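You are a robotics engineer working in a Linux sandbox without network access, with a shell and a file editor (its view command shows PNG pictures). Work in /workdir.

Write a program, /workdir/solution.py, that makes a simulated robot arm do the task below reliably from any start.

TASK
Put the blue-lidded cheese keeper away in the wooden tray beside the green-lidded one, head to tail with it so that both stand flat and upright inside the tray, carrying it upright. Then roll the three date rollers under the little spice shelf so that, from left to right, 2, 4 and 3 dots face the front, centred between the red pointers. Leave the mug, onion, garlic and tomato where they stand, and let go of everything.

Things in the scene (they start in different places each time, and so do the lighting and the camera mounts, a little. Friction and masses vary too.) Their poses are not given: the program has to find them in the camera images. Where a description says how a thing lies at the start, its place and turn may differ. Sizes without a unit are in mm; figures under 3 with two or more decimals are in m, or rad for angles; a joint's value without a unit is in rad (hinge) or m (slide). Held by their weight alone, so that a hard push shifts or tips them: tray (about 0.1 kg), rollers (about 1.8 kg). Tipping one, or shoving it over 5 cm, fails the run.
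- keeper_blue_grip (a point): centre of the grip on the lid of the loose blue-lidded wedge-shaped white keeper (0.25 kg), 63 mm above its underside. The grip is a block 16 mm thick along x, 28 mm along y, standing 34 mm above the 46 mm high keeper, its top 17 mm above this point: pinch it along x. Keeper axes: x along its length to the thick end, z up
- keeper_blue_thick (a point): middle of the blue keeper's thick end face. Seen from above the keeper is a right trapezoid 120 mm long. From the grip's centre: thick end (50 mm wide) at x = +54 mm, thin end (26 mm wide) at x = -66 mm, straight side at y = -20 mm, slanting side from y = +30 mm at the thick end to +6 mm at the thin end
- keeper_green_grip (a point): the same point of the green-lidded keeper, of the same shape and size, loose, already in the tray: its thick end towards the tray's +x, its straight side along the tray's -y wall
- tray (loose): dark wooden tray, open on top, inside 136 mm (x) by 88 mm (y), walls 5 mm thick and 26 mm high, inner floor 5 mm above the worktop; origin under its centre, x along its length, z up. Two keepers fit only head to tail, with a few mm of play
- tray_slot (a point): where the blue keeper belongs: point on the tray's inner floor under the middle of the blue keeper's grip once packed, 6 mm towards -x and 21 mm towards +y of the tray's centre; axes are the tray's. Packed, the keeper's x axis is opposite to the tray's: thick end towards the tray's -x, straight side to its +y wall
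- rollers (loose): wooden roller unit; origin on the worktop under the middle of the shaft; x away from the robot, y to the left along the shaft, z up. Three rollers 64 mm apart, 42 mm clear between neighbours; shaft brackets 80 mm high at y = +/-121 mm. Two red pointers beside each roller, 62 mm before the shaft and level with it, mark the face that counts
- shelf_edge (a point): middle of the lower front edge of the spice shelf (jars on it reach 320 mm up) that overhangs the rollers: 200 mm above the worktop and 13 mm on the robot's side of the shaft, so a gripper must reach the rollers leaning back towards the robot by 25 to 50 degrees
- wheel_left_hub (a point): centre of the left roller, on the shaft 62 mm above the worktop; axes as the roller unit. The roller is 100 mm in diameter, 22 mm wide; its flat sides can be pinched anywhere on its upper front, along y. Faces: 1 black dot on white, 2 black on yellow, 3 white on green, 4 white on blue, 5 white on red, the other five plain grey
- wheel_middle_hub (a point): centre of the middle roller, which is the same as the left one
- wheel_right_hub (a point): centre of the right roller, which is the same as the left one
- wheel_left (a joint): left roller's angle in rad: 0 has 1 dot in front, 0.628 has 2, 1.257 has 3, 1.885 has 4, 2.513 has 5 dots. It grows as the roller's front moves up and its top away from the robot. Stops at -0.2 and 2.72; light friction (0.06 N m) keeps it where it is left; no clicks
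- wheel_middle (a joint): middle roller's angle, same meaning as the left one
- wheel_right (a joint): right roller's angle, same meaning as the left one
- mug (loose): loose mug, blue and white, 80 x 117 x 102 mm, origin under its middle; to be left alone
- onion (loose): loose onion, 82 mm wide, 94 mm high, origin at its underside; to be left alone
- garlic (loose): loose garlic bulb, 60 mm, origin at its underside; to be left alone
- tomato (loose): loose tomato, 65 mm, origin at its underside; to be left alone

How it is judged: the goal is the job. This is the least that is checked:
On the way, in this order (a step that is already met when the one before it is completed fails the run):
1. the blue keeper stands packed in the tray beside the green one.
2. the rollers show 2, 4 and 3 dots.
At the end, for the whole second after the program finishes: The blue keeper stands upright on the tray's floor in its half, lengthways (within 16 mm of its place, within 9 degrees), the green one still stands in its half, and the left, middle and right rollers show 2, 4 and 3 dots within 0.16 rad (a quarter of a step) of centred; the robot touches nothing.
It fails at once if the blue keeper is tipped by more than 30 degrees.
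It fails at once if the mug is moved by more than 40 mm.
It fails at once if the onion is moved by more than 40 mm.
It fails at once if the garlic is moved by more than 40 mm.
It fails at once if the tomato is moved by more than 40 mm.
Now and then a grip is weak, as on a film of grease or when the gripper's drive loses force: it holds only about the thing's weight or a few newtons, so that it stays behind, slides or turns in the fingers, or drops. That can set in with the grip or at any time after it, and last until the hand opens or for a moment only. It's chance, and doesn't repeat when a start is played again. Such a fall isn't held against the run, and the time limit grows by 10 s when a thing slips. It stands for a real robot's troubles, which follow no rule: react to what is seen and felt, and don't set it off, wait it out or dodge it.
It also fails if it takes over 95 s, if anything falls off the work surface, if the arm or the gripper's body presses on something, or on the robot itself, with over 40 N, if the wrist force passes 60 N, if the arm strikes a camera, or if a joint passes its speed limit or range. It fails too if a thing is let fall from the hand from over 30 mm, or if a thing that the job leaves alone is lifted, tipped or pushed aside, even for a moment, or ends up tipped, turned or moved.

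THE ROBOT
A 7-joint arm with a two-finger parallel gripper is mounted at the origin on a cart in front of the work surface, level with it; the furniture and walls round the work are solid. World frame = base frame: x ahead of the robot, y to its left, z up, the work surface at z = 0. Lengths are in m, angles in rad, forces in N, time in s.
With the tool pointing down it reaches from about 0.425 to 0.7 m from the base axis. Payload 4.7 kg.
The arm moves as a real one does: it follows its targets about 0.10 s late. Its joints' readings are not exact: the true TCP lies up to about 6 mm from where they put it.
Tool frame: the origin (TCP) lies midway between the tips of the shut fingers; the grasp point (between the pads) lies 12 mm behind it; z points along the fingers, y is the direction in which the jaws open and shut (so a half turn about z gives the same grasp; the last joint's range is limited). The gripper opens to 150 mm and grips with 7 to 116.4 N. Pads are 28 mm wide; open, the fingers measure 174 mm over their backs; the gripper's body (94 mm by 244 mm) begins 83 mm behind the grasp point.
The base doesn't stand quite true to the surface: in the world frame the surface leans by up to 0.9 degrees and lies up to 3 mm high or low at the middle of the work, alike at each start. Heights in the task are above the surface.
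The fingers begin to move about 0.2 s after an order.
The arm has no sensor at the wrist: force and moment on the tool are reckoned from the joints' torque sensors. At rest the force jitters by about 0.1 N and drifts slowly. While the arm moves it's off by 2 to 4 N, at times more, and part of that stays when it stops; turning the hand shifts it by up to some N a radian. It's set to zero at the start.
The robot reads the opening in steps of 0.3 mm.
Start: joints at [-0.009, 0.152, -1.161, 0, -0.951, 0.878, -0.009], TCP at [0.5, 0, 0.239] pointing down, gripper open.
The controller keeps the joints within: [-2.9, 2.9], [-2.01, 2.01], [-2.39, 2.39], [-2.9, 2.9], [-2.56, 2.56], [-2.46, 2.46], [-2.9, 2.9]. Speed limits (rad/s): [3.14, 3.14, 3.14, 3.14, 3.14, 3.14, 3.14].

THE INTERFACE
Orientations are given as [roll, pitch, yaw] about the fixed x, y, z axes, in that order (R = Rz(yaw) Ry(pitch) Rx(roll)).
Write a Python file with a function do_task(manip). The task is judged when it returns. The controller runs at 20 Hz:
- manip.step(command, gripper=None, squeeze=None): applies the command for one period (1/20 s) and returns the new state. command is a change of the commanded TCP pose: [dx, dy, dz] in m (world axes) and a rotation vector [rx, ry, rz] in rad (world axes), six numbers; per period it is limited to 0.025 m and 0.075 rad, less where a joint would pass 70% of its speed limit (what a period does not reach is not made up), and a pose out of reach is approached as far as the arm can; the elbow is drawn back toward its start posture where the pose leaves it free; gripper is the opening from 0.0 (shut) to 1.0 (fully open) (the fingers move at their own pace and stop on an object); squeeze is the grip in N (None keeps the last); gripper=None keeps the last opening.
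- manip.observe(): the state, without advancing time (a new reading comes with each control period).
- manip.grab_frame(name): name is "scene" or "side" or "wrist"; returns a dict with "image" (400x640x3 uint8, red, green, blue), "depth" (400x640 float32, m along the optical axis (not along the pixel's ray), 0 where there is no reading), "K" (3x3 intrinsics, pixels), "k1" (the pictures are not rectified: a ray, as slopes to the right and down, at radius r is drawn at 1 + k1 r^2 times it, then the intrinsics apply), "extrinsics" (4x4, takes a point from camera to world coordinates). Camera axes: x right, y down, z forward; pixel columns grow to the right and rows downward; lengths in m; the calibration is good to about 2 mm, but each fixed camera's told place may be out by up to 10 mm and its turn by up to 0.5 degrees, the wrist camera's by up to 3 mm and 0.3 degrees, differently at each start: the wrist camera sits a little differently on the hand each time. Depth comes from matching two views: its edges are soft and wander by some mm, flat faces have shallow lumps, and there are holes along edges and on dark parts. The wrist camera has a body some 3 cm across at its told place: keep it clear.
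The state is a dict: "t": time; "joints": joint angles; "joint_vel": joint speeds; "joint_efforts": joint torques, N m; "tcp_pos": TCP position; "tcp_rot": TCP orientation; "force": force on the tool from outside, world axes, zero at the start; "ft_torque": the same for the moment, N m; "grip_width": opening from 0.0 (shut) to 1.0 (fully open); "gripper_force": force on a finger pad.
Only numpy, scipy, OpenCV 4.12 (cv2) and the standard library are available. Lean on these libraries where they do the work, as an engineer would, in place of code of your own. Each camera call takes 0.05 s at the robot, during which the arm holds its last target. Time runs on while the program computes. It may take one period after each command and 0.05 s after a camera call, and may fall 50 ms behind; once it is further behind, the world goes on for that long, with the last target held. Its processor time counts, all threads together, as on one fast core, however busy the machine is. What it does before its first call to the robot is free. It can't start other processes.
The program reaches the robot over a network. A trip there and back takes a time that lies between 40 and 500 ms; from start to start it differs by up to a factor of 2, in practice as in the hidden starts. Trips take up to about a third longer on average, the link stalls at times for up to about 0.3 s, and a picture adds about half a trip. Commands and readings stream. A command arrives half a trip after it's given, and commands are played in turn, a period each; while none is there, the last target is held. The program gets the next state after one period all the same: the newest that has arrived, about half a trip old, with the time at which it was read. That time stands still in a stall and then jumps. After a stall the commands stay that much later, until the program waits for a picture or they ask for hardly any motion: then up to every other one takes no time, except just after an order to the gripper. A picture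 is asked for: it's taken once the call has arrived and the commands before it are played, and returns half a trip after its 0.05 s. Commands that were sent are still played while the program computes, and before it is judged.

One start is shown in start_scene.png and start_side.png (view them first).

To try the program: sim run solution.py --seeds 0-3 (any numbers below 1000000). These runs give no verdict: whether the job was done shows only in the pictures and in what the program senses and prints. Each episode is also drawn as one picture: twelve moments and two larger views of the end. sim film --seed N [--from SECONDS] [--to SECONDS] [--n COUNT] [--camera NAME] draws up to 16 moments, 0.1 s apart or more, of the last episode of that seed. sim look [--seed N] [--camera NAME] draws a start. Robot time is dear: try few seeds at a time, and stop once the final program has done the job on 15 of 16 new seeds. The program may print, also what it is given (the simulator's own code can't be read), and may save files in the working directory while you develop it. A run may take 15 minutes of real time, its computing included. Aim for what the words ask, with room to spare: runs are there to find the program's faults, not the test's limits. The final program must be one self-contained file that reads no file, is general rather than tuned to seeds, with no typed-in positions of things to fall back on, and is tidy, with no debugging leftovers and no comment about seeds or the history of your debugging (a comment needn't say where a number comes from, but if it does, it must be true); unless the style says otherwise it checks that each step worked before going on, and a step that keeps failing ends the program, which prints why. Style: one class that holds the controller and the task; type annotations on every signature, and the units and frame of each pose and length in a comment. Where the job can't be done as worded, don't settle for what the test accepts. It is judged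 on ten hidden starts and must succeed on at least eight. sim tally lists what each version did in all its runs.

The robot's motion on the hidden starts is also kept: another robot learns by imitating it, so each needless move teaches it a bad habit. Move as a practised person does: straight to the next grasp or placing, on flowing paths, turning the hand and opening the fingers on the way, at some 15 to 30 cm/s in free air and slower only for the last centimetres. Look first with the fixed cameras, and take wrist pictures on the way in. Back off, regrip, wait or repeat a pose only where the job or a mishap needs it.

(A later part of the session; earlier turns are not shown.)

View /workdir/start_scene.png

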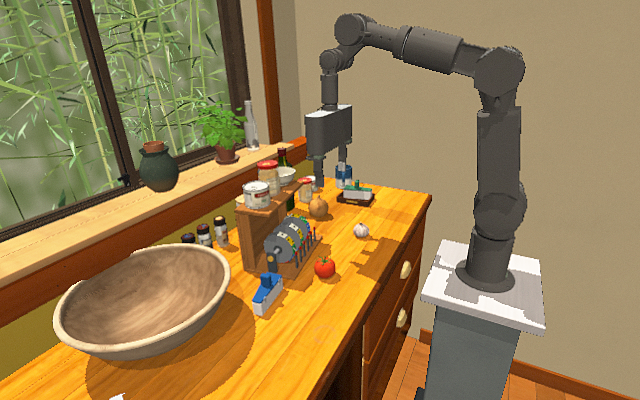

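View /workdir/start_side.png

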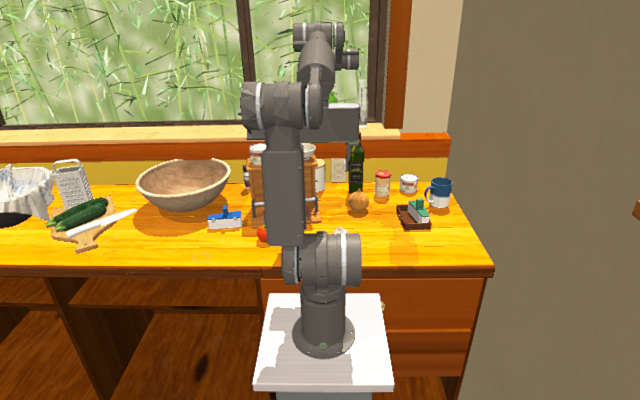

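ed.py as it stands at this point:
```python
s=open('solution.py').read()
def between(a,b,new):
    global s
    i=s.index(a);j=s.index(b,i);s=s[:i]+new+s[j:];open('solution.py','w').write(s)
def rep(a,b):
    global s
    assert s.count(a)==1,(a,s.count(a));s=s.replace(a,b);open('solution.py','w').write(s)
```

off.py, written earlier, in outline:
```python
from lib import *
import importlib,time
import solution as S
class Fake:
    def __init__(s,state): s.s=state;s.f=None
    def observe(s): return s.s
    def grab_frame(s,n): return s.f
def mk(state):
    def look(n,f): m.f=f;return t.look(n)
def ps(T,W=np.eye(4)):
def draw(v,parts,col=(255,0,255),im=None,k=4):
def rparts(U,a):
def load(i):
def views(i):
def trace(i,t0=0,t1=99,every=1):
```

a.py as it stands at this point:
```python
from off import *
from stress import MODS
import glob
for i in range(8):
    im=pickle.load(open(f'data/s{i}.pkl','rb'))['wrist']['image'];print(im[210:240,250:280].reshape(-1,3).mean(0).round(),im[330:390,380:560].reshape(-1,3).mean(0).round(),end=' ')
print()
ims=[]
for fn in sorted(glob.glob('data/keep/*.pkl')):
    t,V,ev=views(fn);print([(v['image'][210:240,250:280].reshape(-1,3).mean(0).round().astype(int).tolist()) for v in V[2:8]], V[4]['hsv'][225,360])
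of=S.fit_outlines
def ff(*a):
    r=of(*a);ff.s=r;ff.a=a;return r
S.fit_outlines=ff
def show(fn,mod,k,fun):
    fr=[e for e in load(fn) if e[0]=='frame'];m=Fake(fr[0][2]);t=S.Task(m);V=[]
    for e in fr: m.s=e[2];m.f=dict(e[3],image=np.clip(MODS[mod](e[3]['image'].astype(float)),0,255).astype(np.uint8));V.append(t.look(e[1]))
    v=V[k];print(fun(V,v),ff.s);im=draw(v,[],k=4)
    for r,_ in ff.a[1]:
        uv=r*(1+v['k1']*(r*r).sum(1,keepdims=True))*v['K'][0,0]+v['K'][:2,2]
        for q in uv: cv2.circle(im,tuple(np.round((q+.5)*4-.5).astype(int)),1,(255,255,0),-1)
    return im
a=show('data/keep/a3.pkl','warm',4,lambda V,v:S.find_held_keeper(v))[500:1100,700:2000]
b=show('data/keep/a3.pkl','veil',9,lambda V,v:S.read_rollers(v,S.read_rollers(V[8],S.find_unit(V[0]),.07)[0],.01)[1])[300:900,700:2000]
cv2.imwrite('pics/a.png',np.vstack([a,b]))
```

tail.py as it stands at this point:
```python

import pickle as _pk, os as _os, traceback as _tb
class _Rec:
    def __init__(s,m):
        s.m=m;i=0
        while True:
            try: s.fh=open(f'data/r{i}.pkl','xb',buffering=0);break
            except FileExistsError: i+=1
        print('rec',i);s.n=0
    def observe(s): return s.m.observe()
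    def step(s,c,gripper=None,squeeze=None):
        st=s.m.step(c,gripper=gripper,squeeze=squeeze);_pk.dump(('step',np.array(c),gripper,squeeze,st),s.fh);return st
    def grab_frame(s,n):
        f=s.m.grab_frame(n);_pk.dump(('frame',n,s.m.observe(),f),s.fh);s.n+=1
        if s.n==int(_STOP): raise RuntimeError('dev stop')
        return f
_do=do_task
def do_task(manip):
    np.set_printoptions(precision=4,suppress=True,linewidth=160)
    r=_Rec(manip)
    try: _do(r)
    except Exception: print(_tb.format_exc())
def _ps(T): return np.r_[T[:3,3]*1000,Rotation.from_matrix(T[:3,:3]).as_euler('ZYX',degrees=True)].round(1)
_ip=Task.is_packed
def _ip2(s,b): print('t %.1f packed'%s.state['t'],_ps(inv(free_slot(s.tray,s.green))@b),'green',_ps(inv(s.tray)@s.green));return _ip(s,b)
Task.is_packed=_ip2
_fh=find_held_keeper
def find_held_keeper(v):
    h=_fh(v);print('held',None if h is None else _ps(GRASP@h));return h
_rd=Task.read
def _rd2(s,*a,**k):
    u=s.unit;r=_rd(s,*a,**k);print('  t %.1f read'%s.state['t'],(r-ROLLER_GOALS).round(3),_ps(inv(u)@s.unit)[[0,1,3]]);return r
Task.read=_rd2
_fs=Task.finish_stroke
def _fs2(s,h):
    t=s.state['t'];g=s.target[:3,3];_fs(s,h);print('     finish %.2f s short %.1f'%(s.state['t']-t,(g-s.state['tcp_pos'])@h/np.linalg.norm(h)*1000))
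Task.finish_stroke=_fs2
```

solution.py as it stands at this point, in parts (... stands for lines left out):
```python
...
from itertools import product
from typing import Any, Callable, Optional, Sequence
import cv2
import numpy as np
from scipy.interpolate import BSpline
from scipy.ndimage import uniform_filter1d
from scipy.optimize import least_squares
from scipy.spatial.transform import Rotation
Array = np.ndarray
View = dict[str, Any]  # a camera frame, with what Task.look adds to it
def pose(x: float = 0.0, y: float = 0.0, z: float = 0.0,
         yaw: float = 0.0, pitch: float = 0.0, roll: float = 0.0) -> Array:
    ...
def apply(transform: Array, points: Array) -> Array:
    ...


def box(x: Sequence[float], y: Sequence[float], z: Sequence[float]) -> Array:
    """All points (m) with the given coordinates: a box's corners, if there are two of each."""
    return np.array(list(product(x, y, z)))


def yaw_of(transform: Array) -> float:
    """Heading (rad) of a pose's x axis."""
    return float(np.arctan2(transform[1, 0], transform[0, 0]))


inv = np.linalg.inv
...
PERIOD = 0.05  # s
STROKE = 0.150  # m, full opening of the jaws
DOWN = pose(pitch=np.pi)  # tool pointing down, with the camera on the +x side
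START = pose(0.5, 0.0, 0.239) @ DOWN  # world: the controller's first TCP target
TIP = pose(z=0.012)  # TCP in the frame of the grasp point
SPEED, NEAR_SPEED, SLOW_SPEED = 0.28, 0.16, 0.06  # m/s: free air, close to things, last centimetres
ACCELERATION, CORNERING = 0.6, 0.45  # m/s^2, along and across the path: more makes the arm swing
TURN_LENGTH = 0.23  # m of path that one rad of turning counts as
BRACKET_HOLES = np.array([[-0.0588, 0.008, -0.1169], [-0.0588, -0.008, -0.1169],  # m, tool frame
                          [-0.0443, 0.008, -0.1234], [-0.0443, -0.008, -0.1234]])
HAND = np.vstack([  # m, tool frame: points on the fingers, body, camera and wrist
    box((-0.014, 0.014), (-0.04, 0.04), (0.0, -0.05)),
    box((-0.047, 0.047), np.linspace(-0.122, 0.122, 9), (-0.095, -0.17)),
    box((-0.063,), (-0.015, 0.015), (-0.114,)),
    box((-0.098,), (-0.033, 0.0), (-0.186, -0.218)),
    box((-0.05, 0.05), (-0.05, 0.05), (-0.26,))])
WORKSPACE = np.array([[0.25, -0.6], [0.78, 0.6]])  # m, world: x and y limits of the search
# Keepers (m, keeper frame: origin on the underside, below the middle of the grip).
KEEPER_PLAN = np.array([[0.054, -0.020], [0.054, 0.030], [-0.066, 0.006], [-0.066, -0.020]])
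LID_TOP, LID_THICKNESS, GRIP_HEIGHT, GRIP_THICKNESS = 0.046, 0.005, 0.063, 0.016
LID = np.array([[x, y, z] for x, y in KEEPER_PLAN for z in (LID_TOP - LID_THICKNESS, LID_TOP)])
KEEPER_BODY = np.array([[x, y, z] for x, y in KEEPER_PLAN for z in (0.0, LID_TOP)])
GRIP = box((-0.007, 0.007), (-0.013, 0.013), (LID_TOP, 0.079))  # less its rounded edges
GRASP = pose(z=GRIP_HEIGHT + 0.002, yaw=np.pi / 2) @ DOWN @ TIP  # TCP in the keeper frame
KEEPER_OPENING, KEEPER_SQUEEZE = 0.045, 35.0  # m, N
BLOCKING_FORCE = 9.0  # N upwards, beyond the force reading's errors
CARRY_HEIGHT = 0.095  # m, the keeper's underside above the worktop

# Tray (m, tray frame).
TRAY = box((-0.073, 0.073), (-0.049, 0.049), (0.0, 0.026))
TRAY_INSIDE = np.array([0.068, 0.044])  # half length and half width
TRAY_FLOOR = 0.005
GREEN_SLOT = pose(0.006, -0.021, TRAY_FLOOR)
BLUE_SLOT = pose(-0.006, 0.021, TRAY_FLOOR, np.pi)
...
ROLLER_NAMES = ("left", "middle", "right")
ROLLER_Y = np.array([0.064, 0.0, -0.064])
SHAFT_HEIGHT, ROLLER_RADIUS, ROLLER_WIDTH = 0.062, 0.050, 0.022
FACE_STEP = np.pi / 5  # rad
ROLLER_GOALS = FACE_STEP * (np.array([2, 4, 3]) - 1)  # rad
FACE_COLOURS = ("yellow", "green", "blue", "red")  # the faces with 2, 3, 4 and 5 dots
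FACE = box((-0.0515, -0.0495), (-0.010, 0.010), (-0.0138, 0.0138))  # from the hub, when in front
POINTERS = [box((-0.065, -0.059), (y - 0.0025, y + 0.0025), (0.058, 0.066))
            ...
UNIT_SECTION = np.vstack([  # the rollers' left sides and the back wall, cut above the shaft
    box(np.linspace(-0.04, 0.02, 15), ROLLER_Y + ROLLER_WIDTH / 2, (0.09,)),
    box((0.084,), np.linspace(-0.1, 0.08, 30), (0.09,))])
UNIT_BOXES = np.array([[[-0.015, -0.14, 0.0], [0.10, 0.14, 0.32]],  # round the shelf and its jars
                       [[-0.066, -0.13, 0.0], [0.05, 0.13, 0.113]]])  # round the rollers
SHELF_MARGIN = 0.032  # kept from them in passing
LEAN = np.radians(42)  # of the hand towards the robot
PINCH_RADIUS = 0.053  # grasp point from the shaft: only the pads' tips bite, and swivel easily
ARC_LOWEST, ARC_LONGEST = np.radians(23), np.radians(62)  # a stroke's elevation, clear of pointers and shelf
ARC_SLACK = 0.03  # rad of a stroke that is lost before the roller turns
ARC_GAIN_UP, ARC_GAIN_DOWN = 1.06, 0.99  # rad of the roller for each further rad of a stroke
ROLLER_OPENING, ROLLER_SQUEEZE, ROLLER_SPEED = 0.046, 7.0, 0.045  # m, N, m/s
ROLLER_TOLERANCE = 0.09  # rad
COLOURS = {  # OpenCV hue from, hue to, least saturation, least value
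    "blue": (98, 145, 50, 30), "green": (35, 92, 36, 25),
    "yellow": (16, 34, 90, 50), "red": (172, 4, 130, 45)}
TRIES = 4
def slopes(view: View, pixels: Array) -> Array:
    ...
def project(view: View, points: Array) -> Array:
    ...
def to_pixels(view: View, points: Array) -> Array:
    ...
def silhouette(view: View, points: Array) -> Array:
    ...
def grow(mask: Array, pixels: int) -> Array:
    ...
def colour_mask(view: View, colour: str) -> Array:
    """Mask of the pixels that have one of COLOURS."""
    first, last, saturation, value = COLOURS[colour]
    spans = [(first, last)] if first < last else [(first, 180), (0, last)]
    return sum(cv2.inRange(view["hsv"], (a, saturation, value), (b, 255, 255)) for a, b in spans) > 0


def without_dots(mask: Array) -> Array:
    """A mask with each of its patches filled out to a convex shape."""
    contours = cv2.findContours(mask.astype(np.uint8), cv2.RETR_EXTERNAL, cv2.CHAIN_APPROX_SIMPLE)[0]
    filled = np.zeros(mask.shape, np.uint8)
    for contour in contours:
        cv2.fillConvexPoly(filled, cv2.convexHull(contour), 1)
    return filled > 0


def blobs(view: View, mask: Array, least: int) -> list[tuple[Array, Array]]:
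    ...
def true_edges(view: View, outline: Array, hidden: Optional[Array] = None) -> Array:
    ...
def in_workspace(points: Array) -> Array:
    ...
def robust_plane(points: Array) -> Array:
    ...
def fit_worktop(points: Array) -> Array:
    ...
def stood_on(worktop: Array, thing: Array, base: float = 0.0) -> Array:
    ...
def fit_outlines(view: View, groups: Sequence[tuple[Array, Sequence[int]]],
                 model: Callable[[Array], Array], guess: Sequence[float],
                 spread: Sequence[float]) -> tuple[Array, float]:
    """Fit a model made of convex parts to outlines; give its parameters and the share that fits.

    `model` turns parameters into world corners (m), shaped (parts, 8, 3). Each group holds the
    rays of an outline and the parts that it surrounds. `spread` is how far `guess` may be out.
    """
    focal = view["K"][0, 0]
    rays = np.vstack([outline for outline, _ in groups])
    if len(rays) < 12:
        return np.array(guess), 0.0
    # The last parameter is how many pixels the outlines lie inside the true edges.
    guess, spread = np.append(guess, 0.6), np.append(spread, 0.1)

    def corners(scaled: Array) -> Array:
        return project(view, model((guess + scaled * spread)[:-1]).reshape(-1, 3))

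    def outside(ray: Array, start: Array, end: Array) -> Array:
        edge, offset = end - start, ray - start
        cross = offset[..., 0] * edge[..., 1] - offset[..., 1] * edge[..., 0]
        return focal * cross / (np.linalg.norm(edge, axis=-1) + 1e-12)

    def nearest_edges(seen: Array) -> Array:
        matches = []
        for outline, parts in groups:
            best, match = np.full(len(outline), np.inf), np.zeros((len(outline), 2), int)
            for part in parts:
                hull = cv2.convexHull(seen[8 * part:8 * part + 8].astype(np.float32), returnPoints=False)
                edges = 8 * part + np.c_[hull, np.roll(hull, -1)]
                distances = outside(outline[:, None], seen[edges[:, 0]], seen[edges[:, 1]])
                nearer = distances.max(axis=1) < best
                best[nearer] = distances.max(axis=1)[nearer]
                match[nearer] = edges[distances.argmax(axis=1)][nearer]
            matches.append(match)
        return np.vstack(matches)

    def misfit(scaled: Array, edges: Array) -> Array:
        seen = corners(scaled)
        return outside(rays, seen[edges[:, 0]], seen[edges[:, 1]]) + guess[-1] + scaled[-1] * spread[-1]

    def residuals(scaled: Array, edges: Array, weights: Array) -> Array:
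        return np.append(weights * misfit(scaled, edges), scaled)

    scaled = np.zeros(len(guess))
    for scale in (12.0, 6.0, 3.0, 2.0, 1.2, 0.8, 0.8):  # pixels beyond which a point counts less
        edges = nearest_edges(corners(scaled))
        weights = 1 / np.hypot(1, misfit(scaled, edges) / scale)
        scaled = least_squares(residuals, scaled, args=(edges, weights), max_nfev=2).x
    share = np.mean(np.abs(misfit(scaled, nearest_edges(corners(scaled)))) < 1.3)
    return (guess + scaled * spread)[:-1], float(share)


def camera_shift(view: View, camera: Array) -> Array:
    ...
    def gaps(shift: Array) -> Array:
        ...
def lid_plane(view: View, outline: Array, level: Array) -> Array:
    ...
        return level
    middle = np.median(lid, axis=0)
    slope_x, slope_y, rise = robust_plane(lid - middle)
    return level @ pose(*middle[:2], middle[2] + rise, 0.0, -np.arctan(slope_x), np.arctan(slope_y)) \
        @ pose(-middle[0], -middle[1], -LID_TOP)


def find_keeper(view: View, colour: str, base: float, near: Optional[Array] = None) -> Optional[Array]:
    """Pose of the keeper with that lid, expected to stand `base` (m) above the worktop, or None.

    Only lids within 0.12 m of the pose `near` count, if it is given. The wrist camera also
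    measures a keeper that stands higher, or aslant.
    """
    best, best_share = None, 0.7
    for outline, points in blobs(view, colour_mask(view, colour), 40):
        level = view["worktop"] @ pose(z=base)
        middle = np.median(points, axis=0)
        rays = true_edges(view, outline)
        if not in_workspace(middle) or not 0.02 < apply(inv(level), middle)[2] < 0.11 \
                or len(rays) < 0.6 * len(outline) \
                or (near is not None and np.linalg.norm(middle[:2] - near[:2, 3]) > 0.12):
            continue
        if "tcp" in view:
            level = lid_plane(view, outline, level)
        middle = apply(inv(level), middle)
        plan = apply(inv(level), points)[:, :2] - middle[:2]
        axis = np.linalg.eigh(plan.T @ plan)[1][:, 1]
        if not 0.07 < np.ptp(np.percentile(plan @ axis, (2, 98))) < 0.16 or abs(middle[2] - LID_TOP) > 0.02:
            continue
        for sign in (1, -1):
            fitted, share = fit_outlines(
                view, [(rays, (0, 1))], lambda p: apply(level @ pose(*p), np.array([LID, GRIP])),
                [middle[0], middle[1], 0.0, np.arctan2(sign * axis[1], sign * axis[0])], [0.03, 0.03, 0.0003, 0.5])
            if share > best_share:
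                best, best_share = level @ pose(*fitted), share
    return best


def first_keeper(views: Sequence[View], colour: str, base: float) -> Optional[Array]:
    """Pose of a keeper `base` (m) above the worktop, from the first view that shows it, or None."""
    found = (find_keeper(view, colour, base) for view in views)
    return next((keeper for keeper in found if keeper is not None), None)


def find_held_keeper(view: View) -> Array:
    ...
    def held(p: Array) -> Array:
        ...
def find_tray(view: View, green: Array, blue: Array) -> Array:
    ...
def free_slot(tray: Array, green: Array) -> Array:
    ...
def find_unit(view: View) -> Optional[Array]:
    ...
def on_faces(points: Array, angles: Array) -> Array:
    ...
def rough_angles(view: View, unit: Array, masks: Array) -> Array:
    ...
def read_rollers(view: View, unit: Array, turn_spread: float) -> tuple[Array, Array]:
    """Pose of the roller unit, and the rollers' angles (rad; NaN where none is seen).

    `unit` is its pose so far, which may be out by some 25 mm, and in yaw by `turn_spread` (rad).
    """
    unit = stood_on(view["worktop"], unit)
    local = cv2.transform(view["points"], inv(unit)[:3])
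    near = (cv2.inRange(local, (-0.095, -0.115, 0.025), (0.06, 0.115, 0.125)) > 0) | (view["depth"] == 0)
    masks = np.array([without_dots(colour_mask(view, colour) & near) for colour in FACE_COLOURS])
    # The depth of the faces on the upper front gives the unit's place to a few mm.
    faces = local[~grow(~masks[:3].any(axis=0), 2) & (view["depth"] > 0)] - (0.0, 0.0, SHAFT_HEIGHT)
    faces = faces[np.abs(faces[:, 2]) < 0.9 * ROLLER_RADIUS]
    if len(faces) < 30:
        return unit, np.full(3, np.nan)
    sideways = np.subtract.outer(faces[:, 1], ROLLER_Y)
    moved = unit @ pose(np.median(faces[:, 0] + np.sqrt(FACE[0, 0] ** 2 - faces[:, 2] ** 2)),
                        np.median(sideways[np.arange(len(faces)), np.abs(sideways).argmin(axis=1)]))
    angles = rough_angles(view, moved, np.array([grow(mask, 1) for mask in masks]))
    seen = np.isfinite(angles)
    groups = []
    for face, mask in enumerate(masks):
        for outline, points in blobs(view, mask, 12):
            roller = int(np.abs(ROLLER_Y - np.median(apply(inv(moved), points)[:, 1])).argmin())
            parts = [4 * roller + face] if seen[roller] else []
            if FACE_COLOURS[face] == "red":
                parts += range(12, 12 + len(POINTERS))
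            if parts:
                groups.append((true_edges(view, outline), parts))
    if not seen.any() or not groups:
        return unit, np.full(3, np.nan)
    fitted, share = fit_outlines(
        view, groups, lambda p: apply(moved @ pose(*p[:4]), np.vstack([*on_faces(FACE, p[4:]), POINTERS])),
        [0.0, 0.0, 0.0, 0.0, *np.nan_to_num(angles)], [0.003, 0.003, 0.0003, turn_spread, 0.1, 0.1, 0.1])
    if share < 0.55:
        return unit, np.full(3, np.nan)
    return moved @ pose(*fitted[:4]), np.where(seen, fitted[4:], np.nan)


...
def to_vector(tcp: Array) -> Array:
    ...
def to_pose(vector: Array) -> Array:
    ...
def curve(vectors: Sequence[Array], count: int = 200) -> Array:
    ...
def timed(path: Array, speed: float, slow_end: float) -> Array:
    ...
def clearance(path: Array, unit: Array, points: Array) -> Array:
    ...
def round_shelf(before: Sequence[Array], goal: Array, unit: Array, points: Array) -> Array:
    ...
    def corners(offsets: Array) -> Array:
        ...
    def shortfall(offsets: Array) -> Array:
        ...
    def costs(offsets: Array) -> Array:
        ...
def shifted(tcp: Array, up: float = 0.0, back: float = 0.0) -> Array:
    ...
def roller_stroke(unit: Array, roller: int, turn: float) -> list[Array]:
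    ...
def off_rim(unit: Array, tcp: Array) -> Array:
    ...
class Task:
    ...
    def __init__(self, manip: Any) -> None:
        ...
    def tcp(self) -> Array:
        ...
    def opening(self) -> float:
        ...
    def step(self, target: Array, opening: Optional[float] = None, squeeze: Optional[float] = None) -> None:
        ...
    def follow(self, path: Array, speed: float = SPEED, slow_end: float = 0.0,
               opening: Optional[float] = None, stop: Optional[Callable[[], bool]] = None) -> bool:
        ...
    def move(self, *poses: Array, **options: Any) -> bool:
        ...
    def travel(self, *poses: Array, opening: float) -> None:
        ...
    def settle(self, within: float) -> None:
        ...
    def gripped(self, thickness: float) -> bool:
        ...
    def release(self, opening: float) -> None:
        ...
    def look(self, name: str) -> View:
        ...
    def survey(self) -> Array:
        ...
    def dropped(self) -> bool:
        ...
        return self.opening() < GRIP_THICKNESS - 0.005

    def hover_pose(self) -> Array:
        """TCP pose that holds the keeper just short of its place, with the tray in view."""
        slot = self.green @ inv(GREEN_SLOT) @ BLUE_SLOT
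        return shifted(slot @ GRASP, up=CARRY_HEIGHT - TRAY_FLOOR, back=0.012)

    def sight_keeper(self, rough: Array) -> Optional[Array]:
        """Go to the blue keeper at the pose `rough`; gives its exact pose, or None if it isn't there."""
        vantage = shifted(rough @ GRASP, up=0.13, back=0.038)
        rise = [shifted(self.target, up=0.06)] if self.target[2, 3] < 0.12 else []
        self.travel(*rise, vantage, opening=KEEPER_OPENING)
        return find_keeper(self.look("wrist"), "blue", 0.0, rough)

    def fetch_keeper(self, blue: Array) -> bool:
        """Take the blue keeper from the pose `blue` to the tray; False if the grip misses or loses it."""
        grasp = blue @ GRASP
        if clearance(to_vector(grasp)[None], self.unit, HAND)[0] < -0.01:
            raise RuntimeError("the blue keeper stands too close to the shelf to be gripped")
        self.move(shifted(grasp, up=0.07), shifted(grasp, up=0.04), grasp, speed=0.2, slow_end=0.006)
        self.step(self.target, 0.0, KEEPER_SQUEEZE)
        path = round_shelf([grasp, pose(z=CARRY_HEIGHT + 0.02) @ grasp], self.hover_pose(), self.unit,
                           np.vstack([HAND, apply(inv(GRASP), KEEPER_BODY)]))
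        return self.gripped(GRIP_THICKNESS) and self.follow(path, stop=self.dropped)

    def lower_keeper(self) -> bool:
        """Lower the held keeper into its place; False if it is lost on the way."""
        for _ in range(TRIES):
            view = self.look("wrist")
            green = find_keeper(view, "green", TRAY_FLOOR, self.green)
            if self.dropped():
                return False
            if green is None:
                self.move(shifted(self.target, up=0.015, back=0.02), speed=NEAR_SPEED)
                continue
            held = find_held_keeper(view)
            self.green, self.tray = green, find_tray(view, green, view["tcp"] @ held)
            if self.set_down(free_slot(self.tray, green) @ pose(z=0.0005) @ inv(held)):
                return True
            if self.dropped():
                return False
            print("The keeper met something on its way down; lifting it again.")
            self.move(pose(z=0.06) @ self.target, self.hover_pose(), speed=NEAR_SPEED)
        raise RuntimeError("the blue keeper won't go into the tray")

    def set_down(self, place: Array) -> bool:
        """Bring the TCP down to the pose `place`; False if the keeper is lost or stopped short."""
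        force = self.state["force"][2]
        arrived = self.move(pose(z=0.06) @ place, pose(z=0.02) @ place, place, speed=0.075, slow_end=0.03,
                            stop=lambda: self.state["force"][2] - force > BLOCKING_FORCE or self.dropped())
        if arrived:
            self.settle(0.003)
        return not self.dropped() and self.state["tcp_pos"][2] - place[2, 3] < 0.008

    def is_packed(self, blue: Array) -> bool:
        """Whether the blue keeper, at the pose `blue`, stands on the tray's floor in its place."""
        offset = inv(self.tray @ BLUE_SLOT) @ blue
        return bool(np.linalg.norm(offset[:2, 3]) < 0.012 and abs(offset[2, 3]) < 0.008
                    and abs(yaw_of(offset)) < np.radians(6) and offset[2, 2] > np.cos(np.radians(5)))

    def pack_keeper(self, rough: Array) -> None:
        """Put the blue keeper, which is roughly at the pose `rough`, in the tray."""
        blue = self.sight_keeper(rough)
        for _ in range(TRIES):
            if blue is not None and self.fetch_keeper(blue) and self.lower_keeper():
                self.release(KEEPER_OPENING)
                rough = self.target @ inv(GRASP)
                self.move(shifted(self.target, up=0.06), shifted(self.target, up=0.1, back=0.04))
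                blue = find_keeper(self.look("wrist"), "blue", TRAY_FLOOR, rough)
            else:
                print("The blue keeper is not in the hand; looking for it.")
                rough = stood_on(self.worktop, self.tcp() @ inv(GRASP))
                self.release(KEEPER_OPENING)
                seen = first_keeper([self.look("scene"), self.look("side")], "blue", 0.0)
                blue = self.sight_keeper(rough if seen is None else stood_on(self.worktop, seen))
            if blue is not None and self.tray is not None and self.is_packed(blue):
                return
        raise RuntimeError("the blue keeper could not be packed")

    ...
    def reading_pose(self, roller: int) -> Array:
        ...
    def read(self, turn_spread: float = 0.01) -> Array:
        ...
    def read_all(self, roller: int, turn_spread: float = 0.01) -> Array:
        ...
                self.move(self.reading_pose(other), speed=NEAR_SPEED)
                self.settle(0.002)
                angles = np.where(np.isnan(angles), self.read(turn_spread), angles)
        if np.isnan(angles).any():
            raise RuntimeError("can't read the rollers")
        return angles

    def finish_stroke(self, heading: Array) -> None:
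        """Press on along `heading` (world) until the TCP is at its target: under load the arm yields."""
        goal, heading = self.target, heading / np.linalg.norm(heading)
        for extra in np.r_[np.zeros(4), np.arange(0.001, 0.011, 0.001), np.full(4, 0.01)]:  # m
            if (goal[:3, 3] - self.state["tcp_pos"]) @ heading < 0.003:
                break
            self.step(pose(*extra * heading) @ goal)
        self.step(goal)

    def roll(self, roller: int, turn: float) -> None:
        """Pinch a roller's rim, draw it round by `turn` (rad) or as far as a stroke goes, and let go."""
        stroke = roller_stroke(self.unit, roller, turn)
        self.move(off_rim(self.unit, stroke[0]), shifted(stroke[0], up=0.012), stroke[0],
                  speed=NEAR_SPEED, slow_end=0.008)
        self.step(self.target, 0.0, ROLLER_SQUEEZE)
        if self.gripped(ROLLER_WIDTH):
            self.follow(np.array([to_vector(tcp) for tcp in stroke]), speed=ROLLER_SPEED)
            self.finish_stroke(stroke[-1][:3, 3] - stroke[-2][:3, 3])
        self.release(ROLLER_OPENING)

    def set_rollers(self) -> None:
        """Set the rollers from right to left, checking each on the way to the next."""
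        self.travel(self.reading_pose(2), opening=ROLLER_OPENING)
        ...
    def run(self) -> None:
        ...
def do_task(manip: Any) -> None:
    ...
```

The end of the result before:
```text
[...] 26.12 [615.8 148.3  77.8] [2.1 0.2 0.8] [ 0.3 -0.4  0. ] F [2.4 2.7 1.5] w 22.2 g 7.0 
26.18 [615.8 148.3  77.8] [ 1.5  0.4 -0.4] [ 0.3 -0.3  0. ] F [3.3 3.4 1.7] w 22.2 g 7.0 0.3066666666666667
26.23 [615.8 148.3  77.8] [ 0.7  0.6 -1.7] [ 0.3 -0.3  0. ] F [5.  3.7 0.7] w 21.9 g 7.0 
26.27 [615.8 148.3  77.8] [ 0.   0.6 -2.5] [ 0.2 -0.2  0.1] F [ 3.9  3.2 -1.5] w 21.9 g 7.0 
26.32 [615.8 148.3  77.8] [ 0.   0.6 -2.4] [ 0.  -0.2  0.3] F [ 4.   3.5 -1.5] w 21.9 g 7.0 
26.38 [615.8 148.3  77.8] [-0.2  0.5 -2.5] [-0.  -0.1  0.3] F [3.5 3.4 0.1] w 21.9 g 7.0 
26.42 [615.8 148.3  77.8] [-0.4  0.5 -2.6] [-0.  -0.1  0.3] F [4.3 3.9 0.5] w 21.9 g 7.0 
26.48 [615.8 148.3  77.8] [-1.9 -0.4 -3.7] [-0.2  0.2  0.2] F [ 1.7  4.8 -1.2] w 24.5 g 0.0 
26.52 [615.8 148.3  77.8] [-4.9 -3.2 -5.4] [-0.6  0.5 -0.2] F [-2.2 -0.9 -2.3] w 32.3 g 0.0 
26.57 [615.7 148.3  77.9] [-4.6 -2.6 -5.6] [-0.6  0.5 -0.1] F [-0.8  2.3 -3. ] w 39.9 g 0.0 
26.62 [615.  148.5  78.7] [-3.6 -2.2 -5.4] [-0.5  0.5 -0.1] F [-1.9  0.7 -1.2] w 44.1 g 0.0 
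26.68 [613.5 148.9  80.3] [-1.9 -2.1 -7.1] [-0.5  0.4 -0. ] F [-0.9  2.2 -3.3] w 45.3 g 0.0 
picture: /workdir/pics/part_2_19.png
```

```bash
cd /workdir; python3 - <<'E'
from ed import *
between('    def finish_stroke','    def roll(self','''    def finish_stroke(self, heading: Array) -> None:
        """See the TCP to its target; if the loaded arm stalls short of it, press on along `heading` (world)."""
        goal, heading = self.target, heading / np.linalg.norm(heading)
        times, gaps, extra = [], [], 0.0  # s, m, m
        for _ in range(30):
            times.append(self.state["t"])
            gaps.append((goal[:3, 3] - self.state["tcp_pos"]) @ heading)
            if len(gaps) >= 3 and times[-1] > times[-2]:
                speed = (gaps[-3] - gaps[-1]) / (times[-1] - times[-3])
                if gaps[-1] < min(0.0045, 0.002 + 0.15 * speed):
                    break
                if speed < 0.005:
                    extra = min(extra + 0.0008, 0.008)
            self.step(pose(*extra * heading) @ goal)
        if extra:
            self.step(goal)

''')
between('''        self.step(self.target, 0.0, KEEPER_SQUEEZE)''','    def lower_keeper','''        lifted = pose(z=CARRY_HEIGHT + 0.01) @ grasp

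        def weak_at_start() -> bool:
            return (self.state["gripper_force"] < KEEPER_SQUEEZE / 2
                    and np.linalg.norm(self.target[:2, 3] - grasp[:2, 3]) < 0.025)

        for _ in range(TRIES):
            self.step(self.target, 0.0, KEEPER_SQUEEZE)
            path = round_shelf([self.target, lifted], self.hover_pose(), self.unit, LADEN_HAND)
            if not self.gripped(GRIP_THICKNESS):
                return False
            if self.follow(path, stop=lambda: self.dropped() or weak_at_start()):
                return True
            if self.dropped() or not self.set_down(grasp):
                return False
            print("The grip on the keeper went weak; gripping it anew.")
            self.release(KEEPER_OPENING)
        return False

''')
between('    def set_down','    def is_packed','''    def set_down(self, *poses: Array) -> bool:
        """Lower the TCP gently by the poses; False if the keeper is lost, or stopped short of the last."""
        force = self.state["force"][2]
        if self.move(*poses, speed=0.075, slow_end=0.03,
                     stop=lambda: self.state["force"][2] - force > BLOCKING_FORCE or self.dropped()):
            self.settle(0.003)
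        return not self.dropped() and self.state["tcp_pos"][2] - poses[-1][2, 3] < 0.008

''')
rep('''            if self.set_down(free_slot(self.tray, green) @ pose(z=0.0005) @ inv(held)):
''','''            place = free_slot(self.tray, green) @ pose(z=0.0005) @ inv(held)
            if self.set_down(pose(z=0.06) @ place, pose(z=0.02) @ place, place):
''')
rep("KEEPER_OPENING, KEEPER_SQUEEZE =","LADEN_HAND = np.vstack([HAND, apply(inv(GRASP), KEEPER_BODY)])  # tool frame\nKEEPER_OPENING, KEEPER_SQUEEZE =")
E
cat > a.py <<'E'
from off import *
of=S.fit_outlines
def ff(*a):
    r=of(*a);ff.s=r;ff.a=a;print('  fit',r);return r
S.fit_outlines=ff
def dots(v):
    im=draw(v,[],k=4)
    for r,_ in ff.a[1]:
        uv=r*(1+v['k1']*(r*r).sum(1,keepdims=True))*v['K'][0,0]+v['K'][:2,2]
        for q in uv: cv2.circle(im,tuple(np.round((q+.5)*4-.5).astype(int)),1,(255,255,0),-1)
    return im
t,V,ev=views('data/keep/a4.pkl');U=S.read_rollers(V[6],S.find_unit(V[0]),.07)[0];print(S.read_rollers(V[7],U,.01)[1]);a=dots(V[7])[500:1100,600:2000]
t,V,ev=views('data/keep/b6.pkl');v=[v for v in V if abs(v['t']-12.675)<.01][0];print([ps(S.find_keeper(x,'green',.005)) for x in V[:3]],ps(S.find_keeper(v,'green',.005)),[(len(o),len(S.true_edges(v,o))) for o,p in S.blobs(v,S.colour_mask(v,'green'),40)]);b=dots(v)[400:1000,600:2000]
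cv2.imwrite('pics/a.png',np.vstack([a,b]))
E
python3 a.py
```

View /workdir/pics/a.png

```text
  fit (array([ 0.0012,  0.0003, -0.    , -0.0132,  1.3524,  1.1154,  2.2053]), 0.787350054525627)
  fit (array([ 0.0013, -0.0023,  0.0001, -0.0082,  1.3601,  0.    ,  1.2874]), 0.5366336633663367)
[nan nan nan]
  fit (array([ 0.4902, -0.3741,  0.    , -3.0986]), 0.9558823529411765)
  fit (array([ 0.4909, -0.3738,  0.    ,  0.0362]), 1.0)
  fit (array([ 0.4808, -0.3796, -0.    , -2.9463]), 0.453781512605042)
  fit (array([ 0.4834, -0.3771, -0.0002,  0.0155]), 1.0)
  fit (array([ 0.4741, -0.3809,  0.0001, -3.0168]), 0.2014388489208633)
  fit (array([ 0.4851, -0.3756, -0.    ,  0.013 ]), 0.6906474820143885)
[array([ 490.9, -373.8,   -2.8,    2.1,    0. ,    0.6]), None, array([ 483.4, -377.2,    3.7,    0.9,   -0. ,    0.5])] None [(417, 417)]
```

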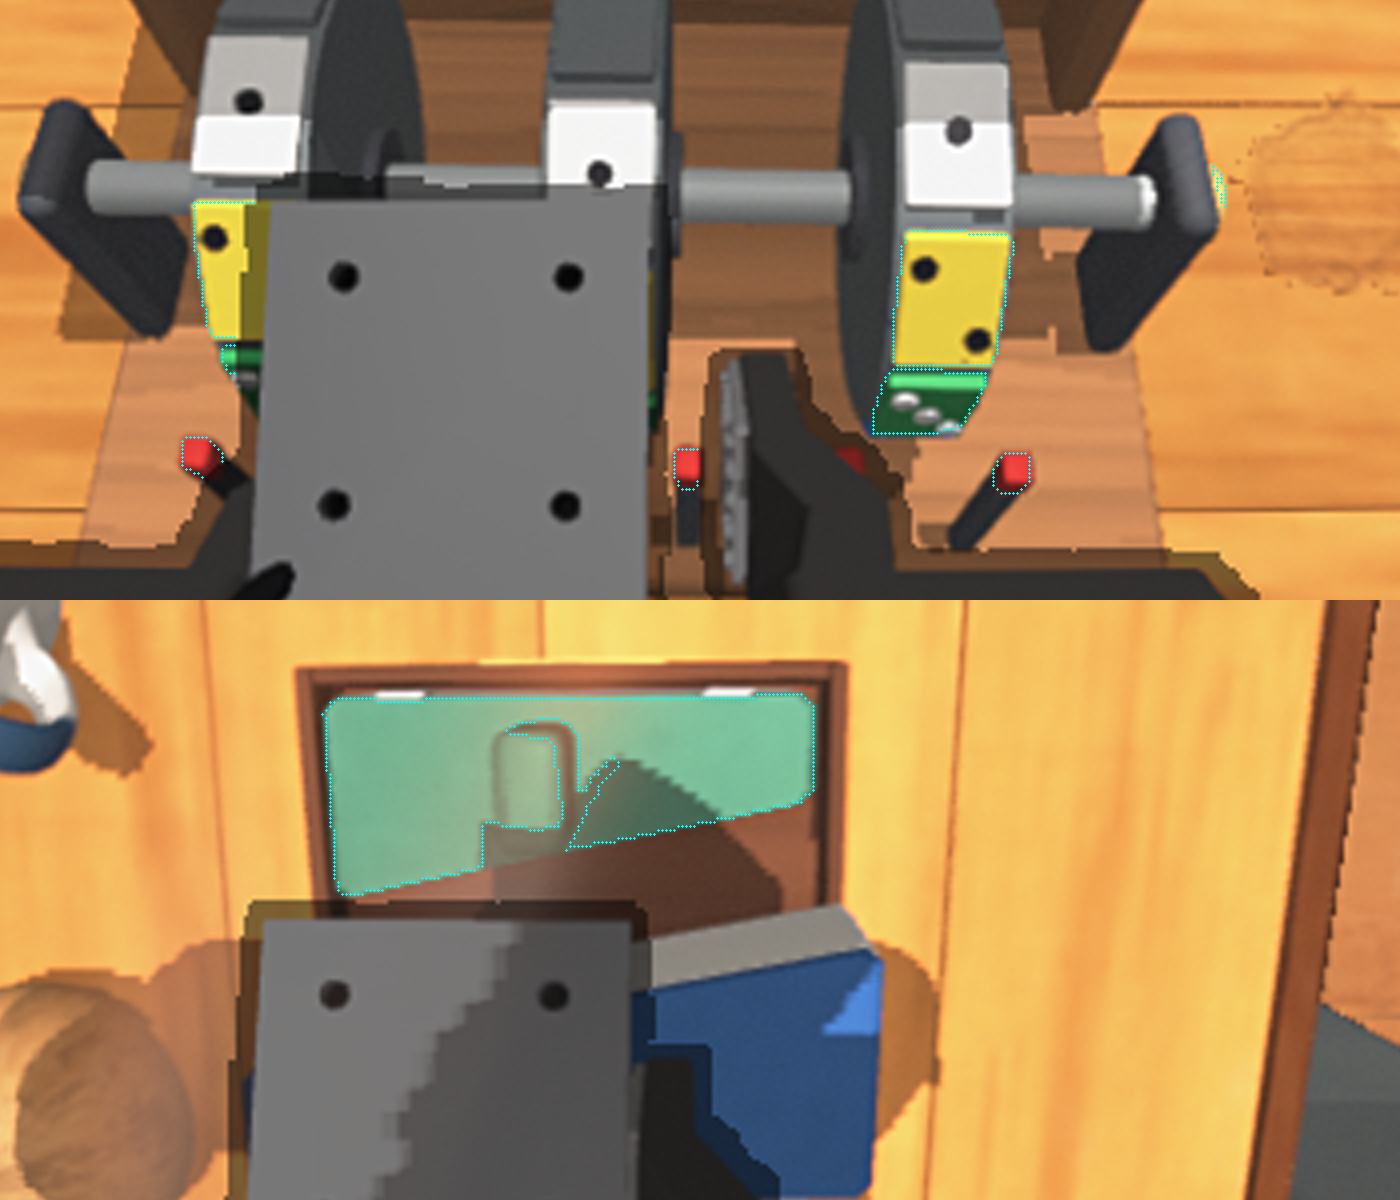

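```bash
cd /workdir; python3 - <<'E'
from ed import *
between('def find_keeper','def first_keeper','''def fit_keeper(view: View, outline: Array, points: Array, base: float) -> tuple[Array, float]:
    """Pose of the keeper whose lid a patch might be, and the share of the outline that agrees."""
    level = view["worktop"] @ pose(z=base)
    rays = true_edges(view, outline)
    if "tcp" in view:
        level = lid_plane(view, outline, level)
    points = apply(inv(level), points)
    middle = np.median(points, axis=0)
    plan = points[:, :2] - middle[:2]
    axis = np.linalg.eigh(plan.T @ plan)[1][:, 1]
    length = np.ptp(np.percentile(plan @ axis, (2, 98)))
    if not 0.07 < length < 0.16 or abs(middle[2] - LID_TOP) > 0.02 or len(rays) < 0.6 * len(outline):
        return level, 0.0
    fits = [fit_outlines(view, [(rays, (0, 1))], lambda p: apply(level @ pose(*p), np.array([LID, GRIP])),
                         [middle[0], middle[1], 0.0, np.arctan2(y, x)], [0.03, 0.03, 0.0003, 0.5])
            for x, y in (axis, -axis)]
    fitted, share = max(fits, key=lambda fit: fit[1])
    return level @ pose(*fitted), share


def find_keeper(view: View, colour: str, base: float, near: Optional[Array] = None) -> Optional[Array]:
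    """Pose of the keeper with that lid, expected to stand `base` (m) above the worktop, or None.

    Only lids within 0.12 m of the pose `near` count, if it is given. The wrist camera also
    measures a keeper that stands higher, or aslant.
    """
    mask = colour_mask(view, colour)
    for _ in range(2):
        fits = []
        for outline, points in blobs(view, mask, 40):
            middle = np.median(points, axis=0)
            if in_workspace(middle) and 0.02 < apply(inv(view["worktop"]), middle)[2] < 0.115 \\
                    and (near is None or np.linalg.norm(middle[:2] - near[:2, 3]) < 0.12):
                fits.append(fit_keeper(view, outline, points, base))
        keeper, share = max(fits, key=lambda fit: fit[1], default=(None, 0.0))
        if share > 0.75:
            return keeper
        # Glare can wash the colour out of part of a lid: bridge such gaps, and try once more.
        low = np.abs(view["points"][..., 2] - base - LID_TOP) < 0.02
        mask = convex_patches(~grow(~grow(mask & low, 12), 12)) if "tcp" in view else convex_patches(mask)
    return None


''')
rep('def without_dots(','def convex_patches(')
rep('without_dots(colour_mask','convex_patches(colour_mask')
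between('''            roller = int(np.abs(ROLLER_Y - np.median(apply''','''            if parts:''','''            x, y, z = np.median(apply(inv(moved), points), axis=0)
            roller = int(np.abs(ROLLER_Y - y).argmin())
            on_rim = abs(y - ROLLER_Y[roller]) < 0.014 and abs(np.hypot(x, z - SHAFT_HEIGHT) - ROLLER_RADIUS) < 0.012
            parts = [4 * roller + face] if on_rim and seen[roller] else []
            if FACE_COLOURS[face] == "red" and not on_rim:
                parts = list(range(12, 12 + len(POINTERS)))
''')
E
python3 a.py; cat > sh.py <<'E'
from off import *
import glob
of=S.fit_outlines
def ff(*a):
    r=of(*a);ff.s=r[1];return r
S.fit_outlines=ff
for fn in sorted(glob.glob('data/keep/*.pkl')):
    t,V,ev=views(fn);U=S.stood_on(V[2]['worktop'],S.find_unit(V[0]));o=[]
    for v in V:
        if v['name']=='wrist' and v['tcp'][2,2]>-.9:
            U,a=S.read_rollers(v,U,.01 if o else .07);o.append('%.2f'%ff.s+str((a-S.ROLLER_GOALS).round(2)))
    print(fn[-6:],*o)
E
python3 sh.py
```

```text
  fit (array([ 0.0012,  0.0003, -0.    , -0.0129,  1.3524,  1.115 ,  2.2047]), 0.8554502369668247)
  fit (array([ 0.0013, -0.0023,  0.0001, -0.0088,  1.3607,  0.    ,  1.2888]), 0.823170731707317)
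[1.3607    nan 1.2888]
  fit (array([ 0.4902, -0.3741,  0.    , -3.0986]), 0.9558823529411765)
  fit (array([ 0.4909, -0.3738,  0.    ,  0.0362]), 1.0)
  fit (array([ 0.4808, -0.3796, -0.    , -2.9463]), 0.453781512605042)
  fit (array([ 0.4834, -0.3771, -0.0002,  0.0155]), 1.0)
  fit (array([ 0.4741, -0.3809,  0.0001, -3.017 ]), 0.2038369304556355)
  fit (array([ 0.4851, -0.3756, -0.    ,  0.013 ]), 0.6906474820143885)
  fit (array([ 0.4746, -0.379 ,  0.0001, -2.9712]), 0.3704918032786885)
  fit (array([ 0.4845, -0.3756, -0.0001,  0.0185]), 0.9114754098360656)
[array([ 490.9, -373.8,   -2.8,    2.1,    0. ,    0.6]), None, array([ 483.4, -377.2,    3.7,    0.9,   -0. ,    0.5])] [ 484.6 -375.7    3.2    1.1    0.2    0.6] [(417, 417)]
a0.pkl 0.84[ 0.7  -0.89  0.77] 0.85[ 0.67   nan -0.06] 0.90[  nan -0.06 -0.07] 0.85[-0.01 -0.01 -0.06]
a1.pkl 0.87[ 0.89 -0.67  0.74] 0.83[ 0.9    nan -0.05] 0.91[  nan  0.01 -0.04] 0.89[-0.03  0.03 -0.04]
a2.pkl 0.89[ 0.95 -0.92  0.86] 0.79[0.95  nan 0.01] 0.91[  nan -0.04 -0.01] 0.86[ 0.02 -0.01  0.01]
a3.pkl 0.94[ 0.87 -0.85  0.83] 0.88[0.89  nan 0.03] 1.00[  nan -0.03  0.03] 0.93[ 0.07 -0.03  0.02]
a4.pkl 0.86[ 0.72 -0.77  0.95] 0.82[0.73  nan 0.03] 0.93[  nan -0.    0.02] 0.86[0.03 0.03 0.03]
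a5.pkl
b0.pkl 0.87[ 0.7  -0.75  0.54] 0.81[ 0.68   nan -0.07] 0.98[  nan -0.01 -0.06] 0.88[-0.09  0.01 -0.06]
b1.pkl 0.88[ 0.92 -0.83  0.58] 0.89[ 0.93   nan -0.03] 0.91[ nan 0.02 0.01] 0.88[-0.    0.02 -0.02]
b2.pkl 0.88[ 0.66 -0.63  0.48] 0.83[ 0.66   nan -0.05] 0.92[  nan  0.   -0.05] 0.86[-0.03  0.02 -0.05]
b3.pkl 0.92[ 0.97 -0.69  0.55] 0.86[0.97  nan 0.02] 0.86[ nan 0.04 0.05] 0.84[0.05 0.05 0.02]
b4.pkl 0.84[ 0.9  -0.84  0.75] 0.84[ 0.88   nan -0.04] 1.00[  nan -0.04 -0.04] 0.85[-0.02 -0.01 -0.05]
b5.pkl 0.87[ 0.66 -0.84  0.65] 0.78[ 0.66   nan -0.11] 0.84[0.66  nan 0.04] 0.92[  nan -0.05  0.02] 0.88[ 0.04 -0.01  0.04]
b6.pkl 0.87[ 0.79 -0.79  0.69] 0.83[ 0.8    nan -0.05] 0.88[  nan -0.   -0.06] 0.86[ 0.04  0.03 -0.04]
b7.pkl 0.90[ 0.89 -0.62  0.47] 0.84[ 0.86   nan -0.03] 0.93[  nan  0.01 -0.02] 0.87[ 0.    0.02 -0.02]
```

```bash
cd /workdir; python3 - <<'E'
from ed import *
rep("    share = np.mean(np.abs(misfit(scaled, nearest_edges(corners(scaled)))) < 1.3)\n","    share = np.mean(np.exp(-(misfit(scaled, nearest_edges(corners(scaled))) / 1.6) ** 2))\n")
rep("if share > 0.75:","if share > 0.72:")
rep('def yaw_of(','''def close_to(first: Array, second: Array, distance: float, angle: float) -> bool:
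    """Whether two poses differ by less than a distance (m) and an angle (rad)."""
    offset = inv(first) @ second
    return bool(np.linalg.norm(offset[:3, 3]) < distance and Rotation.from_matrix(offset[:3, :3]).magnitude() < angle)


def yaw_of(''')
between('    def sight_keeper','    def fetch_keeper','''    def sight_keeper(self, rough: Array) -> Optional[Array]:
        """Go to the blue keeper at the pose `rough`; gives its exact pose, or None if it isn't there."""
        for _ in range(2):
            vantage = shifted(rough @ GRASP, up=0.13, back=0.038)
            rise = [shifted(self.target, up=0.06)] if self.target[2, 3] < 0.12 else []
            self.travel(*rise, vantage, opening=KEEPER_OPENING)
            blue = find_keeper(self.look("wrist"), "blue", 0.0, rough)
            if blue is None or close_to(blue, rough, 0.06, 0.6):
                break
            rough = stood_on(self.worktop, blue)
        return blue

''')
rep('''            held = find_held_keeper(view)
            self.green, self.tray = green, find_tray(view, green, view["tcp"] @ held)
''','''            expected, self.green = self.green, green
            if not close_to(green, expected, 0.04, 0.3):
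                self.follow(round_shelf([self.target], self.hover_pose(), self.unit, LADEN_HAND))
                continue
            held = find_held_keeper(view)
            self.tray = find_tray(view, green, view["tcp"] @ held)
''')
between('    def is_packed','    def pack_keeper','''    def is_packed(self, blue: Array) -> bool:
        """Whether the blue keeper, at the pose `blue`, stands on the tray's floor in its place."""
        return self.tray is not None and close_to(blue, self.tray @ BLUE_SLOT, 0.011, np.radians(6))

''')
rep("if blue is not None and self.tray is not None and self.is_packed(blue):","if blue is not None and self.is_packed(blue):")
E
sed -i "s/^def _ip2(s,b): print/def _ip2(s,b):\n    if s.tray is None: return False\n    print/" tail.py
cat > a.py <<'E'
from off import *
import glob
of=S.fit_outlines;L=[]
def ff(*a):
    r=of(*a);L.append(round(r[1],2));return r
S.fit_outlines=ff
sets=[views(fn)[1][:3] for fn in sorted(glob.glob('data/keep/*.pkl'))]
for i in range(8):
    d=pickle.load(open(f'data/s{i}.pkl','rb'));t,look=mk(d['s']);sets.append([look(n,d[n]) for n in['scene','side','wrist']])
for V in sets:
    o=[]
    for c,b in(('blue',0),('green',.005)):
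        for v in V: L.clear();k=S.find_keeper(v,c,b);o.append('%-24s'%('%s %s'%(None if k is None else int(ps(k)[3]),L[:4])))
    print(*o)
E
python3 a.py; OMP_NUM_THREADS=1 python3 stress.py 'data/keep/*[ab][0-35].pkl'
```

```text
-64 [0.65, 0.94]         -66 [0.71, 0.9]          None [0.48, 0.48, 0.28, 0.18] -3 [0.82, 0.93]          -5 [0.63, 0.76]          -3 [0.42, 0.92]         
-89 [0.48, 0.96]         -88 [0.73, 0.9]          -92 [0.35, 0.87]         -11 [0.85, 0.97]         -10 [0.78, 0.94]         -10 [0.37, 0.93]        
-76 [0.66, 0.93]         -75 [0.72, 0.87]         -75 [0.34, 0.91]         10 [0.82, 0.96]          8 [0.62, 0.71, 0.81, 0.9] 9 [0.59, 0.63, 0.41, 0.92]
-61 [0.72, 0.95]         -62 [0.76, 0.88]         None [0.44, 0.55, 0.26, 0.27] 14 [0.8, 0.96]           12 [0.67, 0.74]          None [0.24, 0.23, 0.43, 0.67]
-94 [0.62, 0.95]         None []                  -94 [0.41, 0.93]         None []                  -10 [0.82, 0.95]         -11 [0.45, 0.92]        
-61 [0.8, 0.96]          -63 [0.76, 0.96]         -61 [0.27, 0.9]          -10 [0.94, 0.79]         -14 [0.76, 0.95]         -14 [0.44, 0.92]        
-61 [0.8, 0.96]          -63 [0.76, 0.96]         -61 [0.27, 0.9]          -10 [0.94, 0.79]         -14 [0.76, 0.95]         -14 [0.44, 0.92]        
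-99 [0.62, 0.95]         -99 [0.77, 0.93]         None [0.35, 0.68, 0.45, 0.7] -4 [0.83, 0.95]          -4 [0.83, 0.96]          -4 [0.48, 0.91]         
-96 [0.48, 0.78]         -94 [0.74, 0.94]         -95 [0.33, 0.94]         17 [0.75, 0.95]          13 [0.78, 0.95]          None [0.32, 0.44, 0.29, 0.41]
-56 [0.67, 0.96]         -57 [0.77, 0.96]         -56 [0.43, 0.81]         10 [0.84, 0.96]          10 [0.76, 0.95]          None [0.28, 0.66, 0.42, 0.65]
-95 [0.6, 0.93]          -93 [0.74, 0.93]         -95 [0.45, 0.91, 0.33, 0.27] -13 [0.82, 0.94]         -13 [0.82, 0.96]         -14 [0.44, 0.91]        
-60 [0.74, 0.94]         -60 [0.7, 0.94]          None []                  5 [0.81, 0.94]           6 [0.79, 0.95]           5 [0.43, 0.92]          
-51 [0.71, 0.96]         -52 [0.72, 0.95]         None []                  2 [0.84, 0.96]           None []                  0 [0.42, 0.95]          
-106 [0.68, 0.95]        -106 [0.75, 0.9]         -106 [0.64, 0.91]        12 [0.84, 0.95]          14 [0.77, 0.95]          13 [0.43, 0.9]          
-65 [0.63, 0.94]         -66 [0.74, 0.96]         -65 [0.45, 0.95]         5 [0.82, 0.96]           6 [0.81, 0.97]           6 [0.4, 0.94]           
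-103 [0.66, 0.94]        -103 [0.78, 0.94]        -103 [0.31, 0.89]        -2 [0.86, 0.95]          -3 [0.82, 0.96]          None [0.32, 0.6, 0.43, 0.64]
-58 [0.54, 0.96]         -60 [0.77, 0.96]         -58 [0.34, 0.81]         -8 [0.86, 0.95]          -10 [0.83, 0.96]         -9 [0.44, 0.92]         
-86 [0.73, 0.96]         None []                  -87 [0.35, 0.93]         6 [0.87, 0.96]           7 [0.74, 0.94]           5 [0.43, 0.9]           
-99 [0.54, 0.91]         -98 [0.64, 0.86]         None []                  -2 [0.82, 0.92]          -3 [0.66, 0.76]          -3 [0.43, 0.87]         
-54 [0.68, 0.96]         -55 [0.72, 0.95]         -54 [0.29, 0.91, 0.11, 0.08] -11 [0.81, 0.95]         -13 [0.73, 0.88]         -11 [0.44, 0.83]        
-61 [0.64, 0.94]         -62 [0.75, 0.94]         -61 [0.26, 0.88]         -3 [0.86, 0.96]          -4 [0.83, 0.94]          -4 [0.44, 0.94]         
-68 [0.66, 0.93]         -67 [0.76, 0.95]         -67 [0.24, 0.91]         10 [0.8, 0.93]           10 [0.72, 0.76]          9 [0.38, 0.92]
```

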